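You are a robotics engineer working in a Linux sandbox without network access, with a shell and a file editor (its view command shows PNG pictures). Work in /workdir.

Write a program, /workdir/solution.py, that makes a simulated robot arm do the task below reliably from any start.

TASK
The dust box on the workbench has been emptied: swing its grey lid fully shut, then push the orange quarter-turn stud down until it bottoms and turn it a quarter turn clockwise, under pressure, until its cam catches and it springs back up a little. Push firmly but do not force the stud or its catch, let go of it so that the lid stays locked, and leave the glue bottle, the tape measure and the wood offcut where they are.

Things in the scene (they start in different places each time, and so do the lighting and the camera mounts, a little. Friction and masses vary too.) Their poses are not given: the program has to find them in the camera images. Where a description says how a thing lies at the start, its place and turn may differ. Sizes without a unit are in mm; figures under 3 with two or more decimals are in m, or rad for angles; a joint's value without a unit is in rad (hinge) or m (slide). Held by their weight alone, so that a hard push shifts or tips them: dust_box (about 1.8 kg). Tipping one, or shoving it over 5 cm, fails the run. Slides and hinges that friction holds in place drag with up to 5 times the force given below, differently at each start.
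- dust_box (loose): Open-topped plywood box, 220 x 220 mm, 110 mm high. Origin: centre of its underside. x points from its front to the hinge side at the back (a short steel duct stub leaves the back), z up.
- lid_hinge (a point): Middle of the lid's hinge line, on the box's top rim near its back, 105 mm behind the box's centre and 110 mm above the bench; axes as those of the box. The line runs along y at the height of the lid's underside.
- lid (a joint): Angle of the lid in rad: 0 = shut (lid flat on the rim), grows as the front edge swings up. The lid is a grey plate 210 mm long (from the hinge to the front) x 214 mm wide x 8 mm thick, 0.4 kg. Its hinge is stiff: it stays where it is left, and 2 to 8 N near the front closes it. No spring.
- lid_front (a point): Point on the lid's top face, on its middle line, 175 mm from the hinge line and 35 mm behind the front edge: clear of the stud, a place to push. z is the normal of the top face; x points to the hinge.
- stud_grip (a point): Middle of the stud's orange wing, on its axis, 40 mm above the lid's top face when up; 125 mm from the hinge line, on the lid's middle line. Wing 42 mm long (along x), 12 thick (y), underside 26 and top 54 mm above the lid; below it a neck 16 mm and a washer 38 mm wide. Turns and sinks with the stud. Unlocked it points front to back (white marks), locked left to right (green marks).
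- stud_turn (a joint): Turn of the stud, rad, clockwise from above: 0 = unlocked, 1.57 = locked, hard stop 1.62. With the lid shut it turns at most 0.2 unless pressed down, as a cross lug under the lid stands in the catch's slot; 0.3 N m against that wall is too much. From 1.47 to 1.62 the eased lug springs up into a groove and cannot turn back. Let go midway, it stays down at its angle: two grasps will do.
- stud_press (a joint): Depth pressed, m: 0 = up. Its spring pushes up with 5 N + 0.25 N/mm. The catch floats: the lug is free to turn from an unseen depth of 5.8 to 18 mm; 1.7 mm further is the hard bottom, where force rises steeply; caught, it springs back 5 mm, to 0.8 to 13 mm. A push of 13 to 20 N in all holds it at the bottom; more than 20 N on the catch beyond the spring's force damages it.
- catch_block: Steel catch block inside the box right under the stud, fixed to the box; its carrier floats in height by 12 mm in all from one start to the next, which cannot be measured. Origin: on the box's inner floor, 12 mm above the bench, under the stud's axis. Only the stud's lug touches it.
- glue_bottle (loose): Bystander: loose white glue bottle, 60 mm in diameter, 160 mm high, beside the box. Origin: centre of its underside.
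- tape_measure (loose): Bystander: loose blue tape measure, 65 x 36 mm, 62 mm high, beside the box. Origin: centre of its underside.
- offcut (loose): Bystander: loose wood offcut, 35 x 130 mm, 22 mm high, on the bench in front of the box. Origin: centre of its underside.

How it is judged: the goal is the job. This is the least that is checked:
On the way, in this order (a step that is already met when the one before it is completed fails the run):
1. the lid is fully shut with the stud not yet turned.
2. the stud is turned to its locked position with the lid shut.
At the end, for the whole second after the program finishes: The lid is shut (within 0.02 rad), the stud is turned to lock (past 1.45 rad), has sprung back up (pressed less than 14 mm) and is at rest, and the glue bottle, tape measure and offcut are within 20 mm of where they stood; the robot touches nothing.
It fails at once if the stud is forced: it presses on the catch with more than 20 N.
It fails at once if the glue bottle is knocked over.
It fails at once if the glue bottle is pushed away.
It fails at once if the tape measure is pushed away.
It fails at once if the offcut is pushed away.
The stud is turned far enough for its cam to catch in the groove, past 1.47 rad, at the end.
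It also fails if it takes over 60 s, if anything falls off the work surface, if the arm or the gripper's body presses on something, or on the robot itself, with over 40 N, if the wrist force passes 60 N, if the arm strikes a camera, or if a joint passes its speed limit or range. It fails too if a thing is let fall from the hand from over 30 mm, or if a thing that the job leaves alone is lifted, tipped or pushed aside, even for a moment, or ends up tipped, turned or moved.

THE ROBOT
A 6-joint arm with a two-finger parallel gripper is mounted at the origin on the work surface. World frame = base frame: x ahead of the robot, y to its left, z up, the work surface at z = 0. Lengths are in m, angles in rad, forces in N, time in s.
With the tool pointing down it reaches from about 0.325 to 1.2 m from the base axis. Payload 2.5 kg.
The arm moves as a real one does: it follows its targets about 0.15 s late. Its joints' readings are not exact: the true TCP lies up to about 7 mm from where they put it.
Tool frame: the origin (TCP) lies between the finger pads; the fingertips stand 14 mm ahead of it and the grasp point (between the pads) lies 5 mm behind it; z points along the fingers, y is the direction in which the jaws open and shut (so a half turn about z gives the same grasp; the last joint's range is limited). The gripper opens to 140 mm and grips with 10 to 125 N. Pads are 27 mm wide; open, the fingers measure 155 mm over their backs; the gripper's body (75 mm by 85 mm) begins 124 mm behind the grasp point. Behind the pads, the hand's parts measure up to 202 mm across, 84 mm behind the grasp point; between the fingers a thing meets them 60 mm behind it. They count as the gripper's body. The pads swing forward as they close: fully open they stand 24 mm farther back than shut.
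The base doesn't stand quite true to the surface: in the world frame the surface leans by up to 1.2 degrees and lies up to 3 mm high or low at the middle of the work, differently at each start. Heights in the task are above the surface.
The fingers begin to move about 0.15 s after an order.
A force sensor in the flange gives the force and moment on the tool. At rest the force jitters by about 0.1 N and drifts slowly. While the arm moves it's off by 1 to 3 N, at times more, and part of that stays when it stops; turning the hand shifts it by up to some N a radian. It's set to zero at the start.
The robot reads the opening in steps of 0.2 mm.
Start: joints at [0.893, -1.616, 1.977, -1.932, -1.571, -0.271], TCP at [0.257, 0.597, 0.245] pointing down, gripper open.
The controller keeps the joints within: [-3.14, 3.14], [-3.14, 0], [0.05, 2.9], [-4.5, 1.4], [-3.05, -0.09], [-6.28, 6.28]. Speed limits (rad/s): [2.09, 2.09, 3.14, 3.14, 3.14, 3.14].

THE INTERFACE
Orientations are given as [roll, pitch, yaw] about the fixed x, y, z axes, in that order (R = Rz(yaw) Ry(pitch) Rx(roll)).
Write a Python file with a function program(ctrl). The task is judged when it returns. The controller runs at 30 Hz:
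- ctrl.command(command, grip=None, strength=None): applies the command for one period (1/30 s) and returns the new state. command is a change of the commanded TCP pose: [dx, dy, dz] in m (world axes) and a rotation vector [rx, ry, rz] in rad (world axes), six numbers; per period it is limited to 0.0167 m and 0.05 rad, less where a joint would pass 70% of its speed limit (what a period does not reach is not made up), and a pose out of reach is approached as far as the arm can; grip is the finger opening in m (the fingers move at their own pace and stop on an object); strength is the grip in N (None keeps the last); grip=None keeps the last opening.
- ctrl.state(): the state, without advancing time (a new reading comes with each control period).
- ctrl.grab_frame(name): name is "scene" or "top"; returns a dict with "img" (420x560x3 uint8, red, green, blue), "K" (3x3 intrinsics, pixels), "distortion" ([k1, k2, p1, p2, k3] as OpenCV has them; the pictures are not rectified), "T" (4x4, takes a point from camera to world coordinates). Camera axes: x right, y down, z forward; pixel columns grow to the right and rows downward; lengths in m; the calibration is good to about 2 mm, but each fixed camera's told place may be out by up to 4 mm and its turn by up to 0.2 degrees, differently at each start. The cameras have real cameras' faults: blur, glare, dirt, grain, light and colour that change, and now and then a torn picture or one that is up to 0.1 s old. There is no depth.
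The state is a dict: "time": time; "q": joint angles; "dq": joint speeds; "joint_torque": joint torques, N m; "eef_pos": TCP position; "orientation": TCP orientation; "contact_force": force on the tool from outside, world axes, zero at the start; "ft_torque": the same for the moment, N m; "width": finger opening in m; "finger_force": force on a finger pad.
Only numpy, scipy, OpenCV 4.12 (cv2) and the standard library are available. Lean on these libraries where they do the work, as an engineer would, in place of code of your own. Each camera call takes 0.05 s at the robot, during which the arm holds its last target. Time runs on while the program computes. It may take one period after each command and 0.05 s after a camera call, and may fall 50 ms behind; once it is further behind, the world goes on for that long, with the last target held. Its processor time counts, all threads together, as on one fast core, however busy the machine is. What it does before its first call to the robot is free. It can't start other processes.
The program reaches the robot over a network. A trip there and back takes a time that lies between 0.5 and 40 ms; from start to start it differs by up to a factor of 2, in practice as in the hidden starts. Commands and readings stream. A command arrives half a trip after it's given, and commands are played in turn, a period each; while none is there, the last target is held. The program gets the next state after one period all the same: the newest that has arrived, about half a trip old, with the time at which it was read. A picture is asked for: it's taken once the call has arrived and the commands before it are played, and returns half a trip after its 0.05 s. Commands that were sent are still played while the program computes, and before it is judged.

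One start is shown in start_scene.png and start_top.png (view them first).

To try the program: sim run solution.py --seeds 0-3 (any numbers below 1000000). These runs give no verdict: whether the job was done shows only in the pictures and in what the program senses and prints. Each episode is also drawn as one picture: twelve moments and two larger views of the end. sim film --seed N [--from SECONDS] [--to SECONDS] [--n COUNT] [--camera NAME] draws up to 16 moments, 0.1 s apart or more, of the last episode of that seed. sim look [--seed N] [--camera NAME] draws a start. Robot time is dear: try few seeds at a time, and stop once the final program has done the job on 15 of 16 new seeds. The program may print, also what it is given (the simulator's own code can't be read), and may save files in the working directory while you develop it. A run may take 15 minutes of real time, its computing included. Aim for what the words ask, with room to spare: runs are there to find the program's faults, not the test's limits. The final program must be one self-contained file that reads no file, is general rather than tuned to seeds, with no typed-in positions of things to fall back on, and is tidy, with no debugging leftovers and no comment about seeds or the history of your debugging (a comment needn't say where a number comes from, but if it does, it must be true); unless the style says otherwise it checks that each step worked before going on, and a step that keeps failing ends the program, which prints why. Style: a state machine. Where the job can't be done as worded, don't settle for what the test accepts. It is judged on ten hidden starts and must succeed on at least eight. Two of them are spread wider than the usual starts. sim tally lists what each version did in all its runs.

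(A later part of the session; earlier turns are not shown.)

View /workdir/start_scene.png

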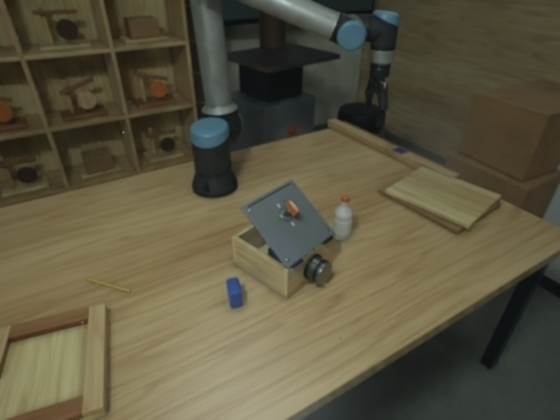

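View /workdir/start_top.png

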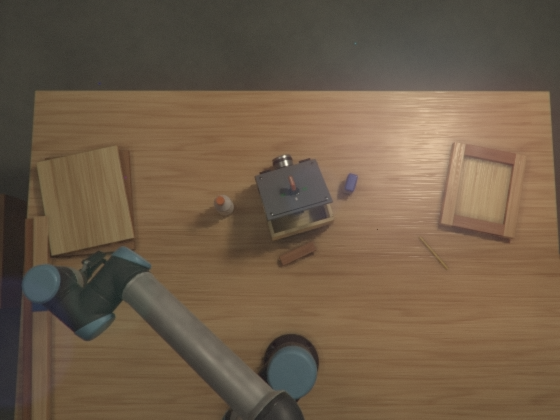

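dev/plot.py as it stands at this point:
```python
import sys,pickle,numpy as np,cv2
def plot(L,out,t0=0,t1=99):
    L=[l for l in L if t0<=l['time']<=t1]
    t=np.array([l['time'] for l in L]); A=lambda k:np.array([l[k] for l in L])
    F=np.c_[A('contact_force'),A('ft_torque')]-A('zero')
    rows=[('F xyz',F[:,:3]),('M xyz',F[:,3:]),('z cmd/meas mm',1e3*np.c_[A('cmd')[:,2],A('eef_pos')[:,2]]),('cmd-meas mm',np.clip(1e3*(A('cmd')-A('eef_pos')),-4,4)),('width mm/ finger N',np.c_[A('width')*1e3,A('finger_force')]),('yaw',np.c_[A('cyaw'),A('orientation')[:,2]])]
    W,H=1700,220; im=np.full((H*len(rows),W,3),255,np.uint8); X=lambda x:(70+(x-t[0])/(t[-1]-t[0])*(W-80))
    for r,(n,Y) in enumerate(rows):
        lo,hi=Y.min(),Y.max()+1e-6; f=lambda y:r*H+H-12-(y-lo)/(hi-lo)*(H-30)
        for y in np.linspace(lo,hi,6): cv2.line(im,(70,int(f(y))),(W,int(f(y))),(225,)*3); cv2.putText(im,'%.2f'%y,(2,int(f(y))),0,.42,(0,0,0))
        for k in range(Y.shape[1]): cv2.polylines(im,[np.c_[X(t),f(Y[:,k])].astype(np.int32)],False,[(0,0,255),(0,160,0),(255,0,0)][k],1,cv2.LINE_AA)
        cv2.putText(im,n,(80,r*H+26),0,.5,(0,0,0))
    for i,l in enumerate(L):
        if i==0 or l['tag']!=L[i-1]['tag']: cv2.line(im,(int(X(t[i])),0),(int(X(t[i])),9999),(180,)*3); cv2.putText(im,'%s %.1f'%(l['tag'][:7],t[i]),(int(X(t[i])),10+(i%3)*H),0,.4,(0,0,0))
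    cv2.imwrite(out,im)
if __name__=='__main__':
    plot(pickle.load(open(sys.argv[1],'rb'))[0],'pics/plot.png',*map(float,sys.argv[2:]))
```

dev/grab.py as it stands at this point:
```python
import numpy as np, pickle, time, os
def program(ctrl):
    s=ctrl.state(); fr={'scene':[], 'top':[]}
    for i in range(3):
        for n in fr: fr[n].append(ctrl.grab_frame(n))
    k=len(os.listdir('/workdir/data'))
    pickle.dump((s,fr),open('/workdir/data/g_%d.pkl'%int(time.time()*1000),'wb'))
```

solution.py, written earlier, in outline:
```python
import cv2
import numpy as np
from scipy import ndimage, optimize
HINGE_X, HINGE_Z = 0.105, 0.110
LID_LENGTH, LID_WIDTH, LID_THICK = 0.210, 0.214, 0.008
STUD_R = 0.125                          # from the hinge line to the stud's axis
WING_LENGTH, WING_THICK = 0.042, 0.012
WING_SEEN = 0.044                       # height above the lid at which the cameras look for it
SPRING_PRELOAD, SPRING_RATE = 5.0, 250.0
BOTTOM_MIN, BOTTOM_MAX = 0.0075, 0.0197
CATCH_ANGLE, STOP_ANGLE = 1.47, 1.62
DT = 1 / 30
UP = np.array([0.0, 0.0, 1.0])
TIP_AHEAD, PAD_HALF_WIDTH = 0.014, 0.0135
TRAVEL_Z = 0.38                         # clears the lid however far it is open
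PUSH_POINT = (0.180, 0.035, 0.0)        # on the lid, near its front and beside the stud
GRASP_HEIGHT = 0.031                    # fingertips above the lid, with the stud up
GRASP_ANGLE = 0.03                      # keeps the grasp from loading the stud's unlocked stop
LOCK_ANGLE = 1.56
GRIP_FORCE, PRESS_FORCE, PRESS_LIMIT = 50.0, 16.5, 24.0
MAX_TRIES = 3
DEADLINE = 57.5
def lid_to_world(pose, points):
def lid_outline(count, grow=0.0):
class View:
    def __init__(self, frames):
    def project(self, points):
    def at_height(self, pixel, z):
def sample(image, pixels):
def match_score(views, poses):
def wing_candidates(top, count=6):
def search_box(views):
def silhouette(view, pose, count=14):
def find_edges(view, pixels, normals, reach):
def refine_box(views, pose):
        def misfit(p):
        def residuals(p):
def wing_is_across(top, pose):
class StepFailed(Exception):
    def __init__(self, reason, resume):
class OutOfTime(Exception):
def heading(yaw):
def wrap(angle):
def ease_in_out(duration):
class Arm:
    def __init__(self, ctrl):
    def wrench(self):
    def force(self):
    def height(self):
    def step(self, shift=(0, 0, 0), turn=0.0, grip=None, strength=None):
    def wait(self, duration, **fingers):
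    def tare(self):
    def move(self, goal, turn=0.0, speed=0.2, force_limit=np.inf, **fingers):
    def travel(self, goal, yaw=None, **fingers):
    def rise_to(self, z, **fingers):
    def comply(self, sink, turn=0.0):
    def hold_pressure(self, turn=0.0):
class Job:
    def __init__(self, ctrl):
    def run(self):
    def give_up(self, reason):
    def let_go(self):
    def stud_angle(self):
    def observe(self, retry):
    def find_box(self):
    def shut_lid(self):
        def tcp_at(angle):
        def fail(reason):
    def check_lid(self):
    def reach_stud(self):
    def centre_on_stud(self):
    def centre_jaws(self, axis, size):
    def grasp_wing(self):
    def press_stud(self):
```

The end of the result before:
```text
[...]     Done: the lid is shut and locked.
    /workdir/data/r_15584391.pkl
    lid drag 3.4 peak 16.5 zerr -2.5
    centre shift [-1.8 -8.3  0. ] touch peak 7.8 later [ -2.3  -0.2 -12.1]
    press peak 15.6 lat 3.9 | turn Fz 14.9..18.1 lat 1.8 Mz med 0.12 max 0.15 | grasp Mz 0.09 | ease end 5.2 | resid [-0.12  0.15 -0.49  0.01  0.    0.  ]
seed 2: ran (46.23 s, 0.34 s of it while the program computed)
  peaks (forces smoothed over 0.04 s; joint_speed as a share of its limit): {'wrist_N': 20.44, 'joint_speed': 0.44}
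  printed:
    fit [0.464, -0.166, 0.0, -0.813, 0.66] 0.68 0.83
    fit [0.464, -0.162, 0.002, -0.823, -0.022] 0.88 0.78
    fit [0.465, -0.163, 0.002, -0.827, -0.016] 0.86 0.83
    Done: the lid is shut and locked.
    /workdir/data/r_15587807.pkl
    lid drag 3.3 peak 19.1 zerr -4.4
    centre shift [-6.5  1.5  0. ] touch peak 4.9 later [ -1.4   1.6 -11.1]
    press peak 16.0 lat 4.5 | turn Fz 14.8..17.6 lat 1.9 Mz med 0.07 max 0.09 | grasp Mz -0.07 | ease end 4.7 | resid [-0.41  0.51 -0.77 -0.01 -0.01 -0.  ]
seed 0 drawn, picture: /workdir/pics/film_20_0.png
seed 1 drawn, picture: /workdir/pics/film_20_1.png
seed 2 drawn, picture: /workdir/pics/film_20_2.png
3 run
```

```bash
cd /workdir; python3 dev/plot.py data/r_15588454.pkl 14 41; python3 - <<'E'
import pickle,numpy as np
np.set_printoptions(precision=2,suppress=True,linewidth=170)
for fn in ('15588454','15584391'):
  L,FR=pickle.load(open(f'data/r_{fn}.pkl','rb'))
  C=[l for l in L if l['tag']=='centre_on_stud']
  idx=[i for i,l in enumerate(C) if l['finger_force']>0]
  for i in sorted(set(idx+[i-1 for i in idx]+[i+1 for i in idx])):
    if i<len(C):
      l=C[i];print('%.2f'%l['time'],l['cmd']*1e3,np.r_[l['contact_force'],l['ft_torque']]-l['zero'],'%.1f %.1f'%(l['width']*1e3,l['finger_force']))
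  print([(l['tag'],round(l['time'],1)) for i,l in enumerate(L) if i==0 or L[i-1]['tag']!=l['tag']])
E
```

View /workdir/pics/plot.png

```text
21.18 [526.31  58.21 164.37] [-0.04  0.14 -0.09 -0.   -0.   -0.  ] 45.1 0.0
21.21 [526.31  58.21 164.37] [ 0.83  0.26  0.4   0.07 -0.31 -0.01] 44.6 0.4
21.24 [526.31  58.21 164.37] [ 1.97  0.55  0.61  0.18 -0.62  0.  ] 44.2 0.9
21.27 [526.31  58.21 164.37] [ 2.86  1.19  0.51  0.28 -0.96 -0.  ] 43.7 1.4
21.31 [526.31  58.21 164.37] [ 3.36  1.35 -0.02  0.38 -1.29 -0.  ] 43.2 1.9
21.34 [526.31  58.21 164.37] [ 4.59  1.52  0.29  0.48 -1.63  0.  ] 42.9 2.4
21.38 [526.31  58.21 164.37] [ 1.45  0.6  -0.75  0.14 -0.54 -0.  ] 43.6 0.9
21.41 [526.31  58.21 164.37] [-0.16  0.93  0.14 -0.01  0.01  0.01] 46.3 0.0
26.48 [527.62  58.43 164.37] [-0.08 -0.19 -0.04  0.   -0.01  0.01] 13.5 0.0
26.51 [527.62  58.43 164.37] [ 0.12 -0.1  -0.   -0.03  0.   -0.  ] 13.0 0.1
26.54 [527.62  58.43 164.37] [ 0.21 -0.95  0.38 -0.4  -0.01  0.01] 12.6 0.6
26.57 [527.62  58.43 164.37] [ 0.21 -2.23  0.22 -0.72 -0.03  0.02] 12.1 1.2
26.61 [527.62  58.43 164.37] [-0.07 -1.35  1.02 -0.31  0.08  0.06] 11.8 5.8
26.64 [527.62  58.43 164.37] [-0.47 -0.91  1.33 -0.18  0.21  0.06] 11.6 10.1
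26.68 [527.62  58.43 164.37] [-0.46 -1.2   0.96 -0.28  0.19  0.07] 11.6 10.1
26.71 [527.62  58.43 164.37] [ 0.01 -2.61 -1.05 -0.69  0.    0.01] 12.4 0.9
26.74 [527.62  58.43 164.37] [-0.11 -0.13 -0.17  0.    0.    0.  ] 14.4 0.0
[('shut_lid', 0.5), ('check_lid', 11.4), ('reach_stud', 14.0), ('centre_on_stud', 18.2), ('grasp_wing', 27.1), ('press_stud', 28.0), ('turn_stud', 33.0), ('ease_off', 37.0), ('release', 39.0), ('check_lock', 39.9)]
18.21 [549.94 252.37 160.46] [-0.22  0.19 -0.23 -0.   -0.01  0.  ] 58.1 0.0
18.24 [549.94 252.37 160.46] [-0.55 -0.49  1.09 -0.31  0.21 -0.  ] 57.7 0.5
18.27 [549.94 252.37 160.46] [-1.57 -2.15  2.7  -0.87  0.67 -0.03] 57.2 1.4
18.31 [549.94 252.37 160.46] [-2.87 -3.49  4.13 -1.34  1.1  -0.04] 56.7 2.3
18.34 [549.94 252.37 160.46] [-3.67 -4.1   4.58 -1.66  1.43 -0.07] 56.3 2.9
18.38 [549.94 252.37 160.46] [-4.46 -5.33  4.77 -2.    1.67 -0.06] 55.8 3.5
18.41 [549.94 252.37 160.46] [ 0.69  0.88  0.34  0.19 -0.09 -0.  ] 58.0 0.0
23.07 [545.42 245.97 160.46] [ 0.13  0.28  0.29 -0.01  0.01  0.02] 19.4 0.0
23.11 [545.42 245.97 160.46] [ 0.19  0.06  0.09 -0.03 -0.02  0.  ] 18.9 0.0
23.14 [545.42 245.97 160.46] [ 0.78 -0.54  0.28 -0.23 -0.25  0.02] 18.6 0.5
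23.18 [545.42 245.97 160.46] [ 1.66 -1.16  0.02 -0.42 -0.47  0.02] 18.1 0.9
23.21 [545.42 245.97 160.46] [ 2.41 -1.54 -0.29 -0.61 -0.72  0.03] 17.7 1.4
23.24 [545.42 245.97 160.46] [ 2.98 -2.34 -0.5  -0.79 -0.96  0.05] 17.2 1.8
23.27 [545.42 245.97 160.46] [ 3.53 -2.78 -0.8  -0.98 -1.21  0.05] 16.7 2.3
23.31 [545.42 245.97 160.46] [ 0.04  0.08  0.01  0.04  0.03 -0.  ] 18.9 0.0
23.34 [545.42 245.97 160.46] [-0.4   0.06 -0.14  0.   -0.01  0.  ] 20.5 0.0
[('shut_lid', 0.5), ('check_lid', 10.5), ('reach_stud', 12.5), ('centre_on_stud', 16.2), ('grasp_wing', 23.7), ('press_stud', 24.6), ('turn_stud', 29.2), ('ease_off', 33.1), ('release', 35.2), ('check_lock', 36.1)]
```

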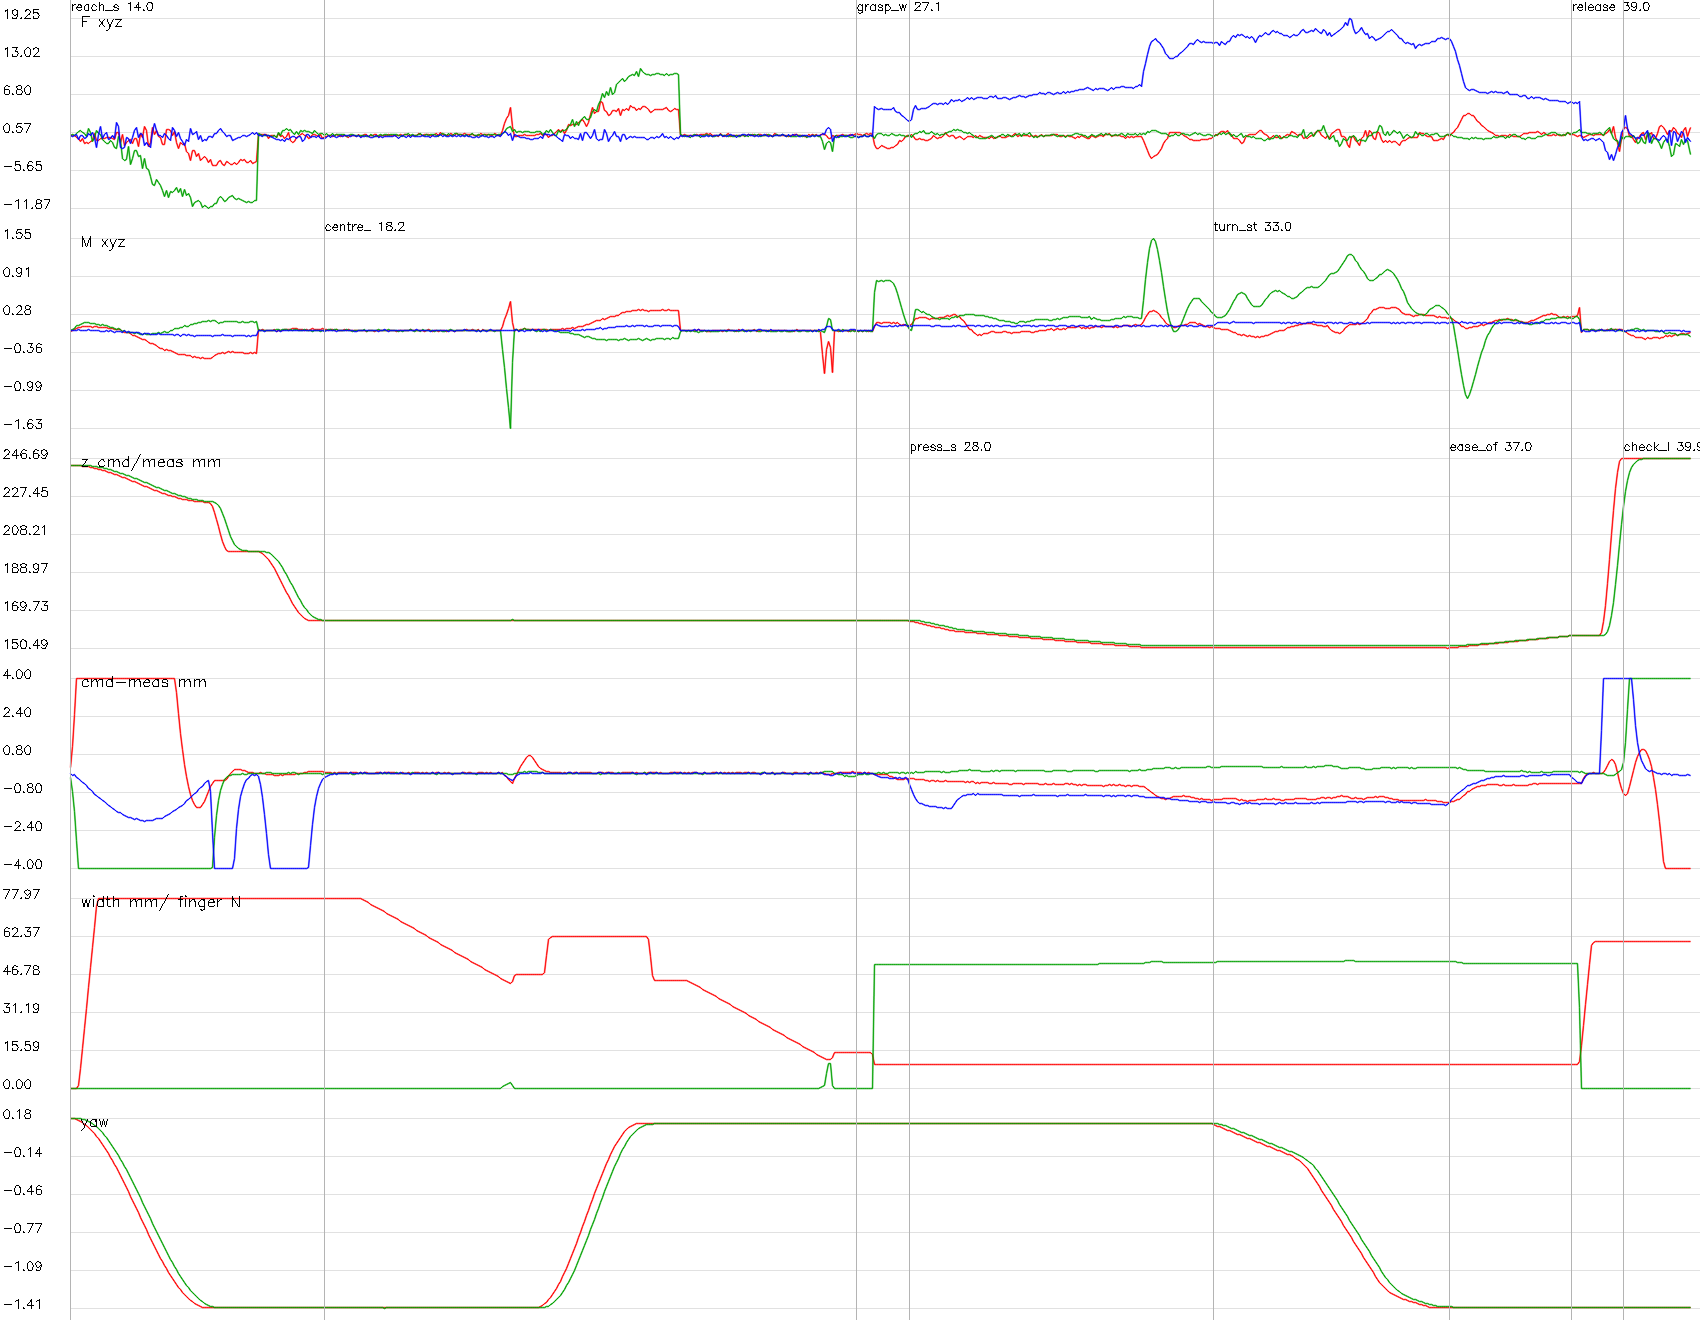

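```bash
cd /workdir; python3 - <<'E'
import pickle,numpy as np,glob
np.set_printoptions(precision=2,suppress=True,linewidth=170)
for fn in glob.glob('data/r_*'):
  L,FR=pickle.load(open(fn,'rb'))
  C=[l for l in L if l['tag']=='centre_on_stud']
  y=np.array([l['orientation'][2] for l in C]); y=np.unwrap(y); y-=y[0]; F=np.array([np.r_[l['contact_force'],l['ft_torque']] for l in C])
  z0=C[30]['zero']; z1=C[-1]['zero']; d=z1-z0; m=(y>0.5)&(y<1.05)
  lin=z0+np.outer(y/y[-1],d); arc=(np.exp(1j*y)-1)/(np.exp(1j*y[-1])-1)*(d[0]+1j*d[1])
  print(d,'lin err',(F-lin)[m].mean(0),'arc err',(F[:,:2]-z0[:2]-np.c_[arc.real,arc.imag])[m].mean(0))
E
sim run dev/grab.py --seeds 100-131 | tail -1; ls data | wc -l
```

```bash
cd /workdir; cat > dev/tv2.py <<'E'
import sys,pickle,glob; sys.path.insert(0,'.')
import solution as S
from solution import *
np.set_printoptions(precision=3,suppress=True,linewidth=160)
tiles=[]; rng=np.random.default_rng(0)
def degrade(fr):
    g=rng.uniform(.5,1.35)*rng.uniform(.85,1.15,3); sat=rng.uniform(.7,1.1); haze=rng.uniform(0,20)
    out=[]
    for f in fr:
        im=f['img'].astype(np.float32); m=im.mean(2,keepdims=True)
        out.append(dict(f,img=np.clip(cv2.GaussianBlur((m+sat*(im-m))*g+haze,(0,0),.7)+rng.normal(0,4,im.shape),0,255).astype(np.uint8)))
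    return out
for fn in sorted(glob.glob('data/g_*'))+sorted(glob.glob('data/s*')):
    s,fr=pickle.load(open(fn,'rb'))
    V=[View(fr[c][:3]) for c in ('top','scene')]
    p0=search_box(V); p,q=refine_box(V,p0)
    E=[]
    for k in range(3):
        D=[View(degrade(fr[c][:3])) for c in ('top','scene')]; pd,qd=refine_box(D,search_box(D)); E.append(np.r_[np.abs(pd-p),-qd,-match_score(D,pd)])
    print(fn[-10:],p,'%.2f %.2f'%(q,match_score(V,p)),'degraded',np.max(E,0))
    if 'g_' in fn:
      for v in V:
        c=v.project(lid_to_world(p,[.1,0,0]))[0]; K=1.7
        M=np.array([[K,0,110-K*c[0]],[0,K,110-K*c[1]]])
        im=cv2.warpAffine(v.image,M,(220,220),flags=cv2.INTER_CUBIC).clip(0,255).astype(np.uint8)
        f=lambda P:(v.project(lid_to_world(p,P)))*K+M[:,2]
        cv2.polylines(im,[f([[0,-.107,0],[.21,-.107,0],[.21,.107,0],[0,.107,0]]).round().astype(np.int32)],True,(0,255,0),1)
        cv2.circle(im,tuple(f([.125,0,.04])[0].round().astype(int)),2,(0,255,255),-1); tiles.append(im)
cv2.imwrite('pics/f0.png',np.vstack([np.hstack(tiles[r*8:r*8+8]) for r in range(8)])[...,::-1])
E
python3 dev/tv2.py
```

View /workdir/pics/f0.png

```text
[ 7.12 -2.49 -0.26  0.   -0.05  0.08] lin err [-0.38 -1.5  -0.27 -0.01  0.01  0.03] arc err [ 0.1  -0.12]
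[-0.61 -2.85 -0.15  0.02 -0.   -0.03] lin err [-0.49  0.11 -0.17 -0.01 -0.01 -0.  ] arc err [ 0.06 -0.01]
[ 4.21 10.05 -0.43  0.34 -0.13  0.08] lin err [ 1.59 -0.43  0.23 -0.02 -0.07 -0.02] arc err [-0.35  0.39]
32 run
52
```

```text
648435.pkl [ 0.487 -0.097  0.     0.205  0.5  ] 0.84 0.87 degraded [ 0.     0.     0.     0.003  0.01  -0.821 -0.612]
648610.pkl [ 0.582 -0.083  0.002 -0.177  0.374] 0.84 0.82 degraded [ 0.001  0.001  0.     0.003  0.012 -0.804 -0.682]
648873.pkl [ 0.563 -0.015 -0.    -0.196  0.582] 0.82 0.86 degraded [ 0.001  0.001  0.     0.004  0.011 -0.804 -0.668]
648969.pkl [ 0.537 -0.169  0.001 -0.176  0.285] 0.62 0.67 degraded [ 0.002  0.003  0.001  0.012  0.022 -0.545 -0.487]
662047.pkl [ 0.476 -0.094  0.001 -0.043  0.54 ] 0.75 0.83 degraded [ 0.     0.001  0.     0.01   0.012 -0.732 -0.698]
662887.pkl [ 0.592 -0.068  0.     0.275  0.47 ] 0.86 0.86 degraded [ 0.     0.     0.     0.001  0.004 -0.804 -0.624]
662894.pkl [0.515 0.205 0.002 0.036 0.586] 0.78 0.75 degraded [ 0.001  0.     0.     0.007  0.01  -0.75  -0.558]
663128.pkl [ 0.592 -0.023 -0.    -0.505  0.421] 0.87 0.80 degraded [ 0.001  0.001  0.     0.005  0.005 -0.875 -0.585]
675788.pkl [ 0.492  0.137  0.002 -0.027  0.421] 0.81 0.73 degraded [ 0.001  0.     0.     0.005  0.006 -0.679 -0.591]
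676271.pkl [0.468 0.056 0.002 0.083 0.397] 0.85 0.84 degraded [ 0.001  0.     0.001  0.003  0.015 -0.848 -0.677]
676998.pkl [ 0.477 -0.108  0.001  0.407  0.64 ] 0.83 0.90 degraded [ 0.001  0.     0.     0.008  0.008 -0.714 -0.71 ]
677291.pkl [ 0.588  0.082 -0.001  0.032  0.612] 0.83 0.73 degraded [ 0.001  0.     0.     0.009  0.007 -0.777 -0.496]
689400.pkl [ 0.485  0.164  0.    -0.535  0.659] 0.87 0.74 degraded [ 0.001  0.     0.     0.002  0.005 -0.848 -0.625]
690114.pkl [ 0.449 -0.105  0.002  0.178  0.717] 0.84 0.91 degraded [ 0.001  0.     0.     0.005  0.009 -0.795 -0.732]
690610.pkl [ 0.475 -0.095 -0.001  0.085  0.737] 0.73 0.60 degraded [ 0.     0.001  0.001  0.009  0.041 -0.625 -0.449]
691210.pkl [ 0.562 -0.204  0.003 -0.196  0.37 ] 0.71 0.84 degraded [ 0.001  0.     0.     0.007  0.007 -0.705 -0.702]
703327.pkl [0.48  0.192 0.    0.25  0.598] 0.74 0.68 degraded [ 0.     0.     0.     0.012  0.005 -0.589 -0.469]
703813.pkl [ 0.605  0.036 -0.    -0.306  0.628] 0.70 0.62 degraded [ 0.024  0.001  0.     1.887  0.322 -0.107 -0.34 ]
703971.pkl [ 0.577 -0.215  0.001 -0.127  0.453] 0.82 0.81 degraded [ 0.001  0.001  0.     0.003  0.002 -0.821 -0.647]
704808.pkl [ 0.529  0.103  0.001 -0.17   0.396] 0.85 0.86 degraded [ 0.001  0.001  0.001  0.005  0.017 -0.804 -0.697]
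716751.pkl [ 0.577 -0.197  0.     0.327  0.381] 0.88 0.92 degraded [ 0.     0.     0.     0.002  0.007 -0.875 -0.655]
717332.pkl [ 0.615 -0.019  0.     0.255  0.456] 0.82 0.80 degraded [ 0.001  0.     0.     0.003  0.005 -0.786 -0.645]
717610.pkl [ 0.554 -0.001 -0.    -0.268  0.573] 0.87 0.75 degraded [ 0.     0.     0.     0.004  0.005 -0.812 -0.536]
718124.pkl [ 0.584 -0.118  0.002 -0.5    0.433] 0.86 0.53 degraded [ 0.001  0.     0.     0.009  0.007 -0.652 -0.438]
730603.pkl [ 0.47  -0.017 -0.    -0.384  0.26 ] 0.91 0.69 degraded [ 0.001  0.     0.     0.002  0.01  -0.732 -0.455]
730946.pkl [0.536 0.127 0.    0.729 0.686] 0.71 0.74 degraded [ 0.002  0.001  0.001  0.008  0.011 -0.652 -0.544]
731521.pkl [ 0.572  0.023  0.001 -0.035  0.672] 0.85 0.87 degraded [ 0.001  0.001  0.001  0.004  0.019 -0.812 -0.625]
732390.pkl [ 0.619 -0.156  0.     0.615  0.532] 0.58 0.58 degraded [ 0.001  0.002  0.     0.013  0.016 -0.455 -0.462]
743351.pkl [ 0.591  0.111  0.    -0.053  0.338] 0.86 0.83 degraded [ 0.001  0.001  0.001  0.003  0.016 -0.804 -0.611]
743680.pkl [ 0.55  -0.168  0.     0.118  0.458] 0.86 0.92 degraded [ 0.001  0.     0.     0.005  0.007 -0.821 -0.806]
744461.pkl [ 0.591 -0.042  0.001 -0.031  0.508] 0.75 0.78 degraded [ 0.001  0.     0.     0.007  0.01  -0.696 -0.519]
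744562.pkl [ 0.549  0.113 -0.001 -0.084  0.359] 0.88 0.85 degraded [ 0.     0.     0.     0.003  0.003 -0.821 -0.747]
ata/s0.pkl [ 0.56   0.267 -0.001  0.967  0.508] 0.77 0.64 degraded [ 0.001  0.003  0.     0.005  0.025 -0.661 -0.515]
ata/s1.pkl [0.549 0.059 0.002 0.18  0.598] 0.74 0.62 degraded [ 0.003  0.001  0.001  0.017  0.015 -0.473 -0.402]
ta/s10.pkl [ 0.558 -0.011  0.001 -0.555  0.533] 0.83 0.76 degraded [ 0.002  0.001  0.001  0.003  0.016 -0.759 -0.573]
ta/s11.pkl [ 0.536  0.072 -0.    -0.184  0.73 ] 0.77 0.76 degraded [ 0.001  0.001  0.     0.002  0.013 -0.75  -0.598]
ta/s12.pkl [ 0.556  0.029  0.    -0.095  0.681] 0.76 0.75 degraded [ 0.001  0.001  0.     0.008  0.021 -0.714 -0.695]
ta/s13.pkl [ 0.612 -0.003  0.001 -0.202  0.382] 0.79 0.80 degraded [ 0.002  0.001  0.001  0.005  0.006 -0.75  -0.675]
ta/s14.pkl [ 0.603 -0.053  0.001  0.426  0.615] 0.80 0.78 degraded [ 0.001  0.001  0.001  0.007  0.018 -0.679 -0.614]
ta/s15.pkl [ 0.575  0.22   0.001 -0.015  0.411] 0.77 0.86 degraded [ 0.001  0.001  0.     0.003  0.008 -0.777 -0.73 ]
ata/s2.pkl [ 0.471  0.089  0.001 -0.195  0.539] 0.79 0.90 degraded [ 0.001  0.001  0.     0.006  0.014 -0.75  -0.659]
ata/s3.pkl [ 0.464 -0.165  0.    -0.818  0.655] 0.68 0.83 degraded [ 0.002  0.002  0.001  0.017  0.013 -0.536 -0.681]
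ata/s4.pkl [ 0.495 -0.12   0.     0.281  0.625] 0.79 0.78 degraded [ 0.001  0.     0.     0.007  0.009 -0.741 -0.562]
ata/s5.pkl [ 0.588  0.004  0.001 -0.019  0.775] 0.83 0.82 degraded [ 0.002  0.001  0.     0.004  0.011 -0.786 -0.612]
ata/s6.pkl [ 0.5   -0.045  0.001  0.085  0.429] 0.88 0.81 degraded [ 0.     0.     0.     0.002  0.009 -0.839 -0.678]
ata/s7.pkl [ 0.601 -0.004  0.001 -0.796  0.706] 0.81 0.81 degraded [ 0.002  0.002  0.001  0.005  0.03  -0.741 -0.647]
ata/s8.pkl [ 0.53   0.079 -0.    -0.234  0.587] 0.87 0.82 degraded [ 0.001  0.001  0.     0.015  0.007 -0.795 -0.493]
ata/s9.pkl [ 0.628 -0.06   0.     0.493  0.67 ] 0.67 0.85 degraded [ 0.001  0.001  0.     0.012  0.005 -0.625 -0.633]
```

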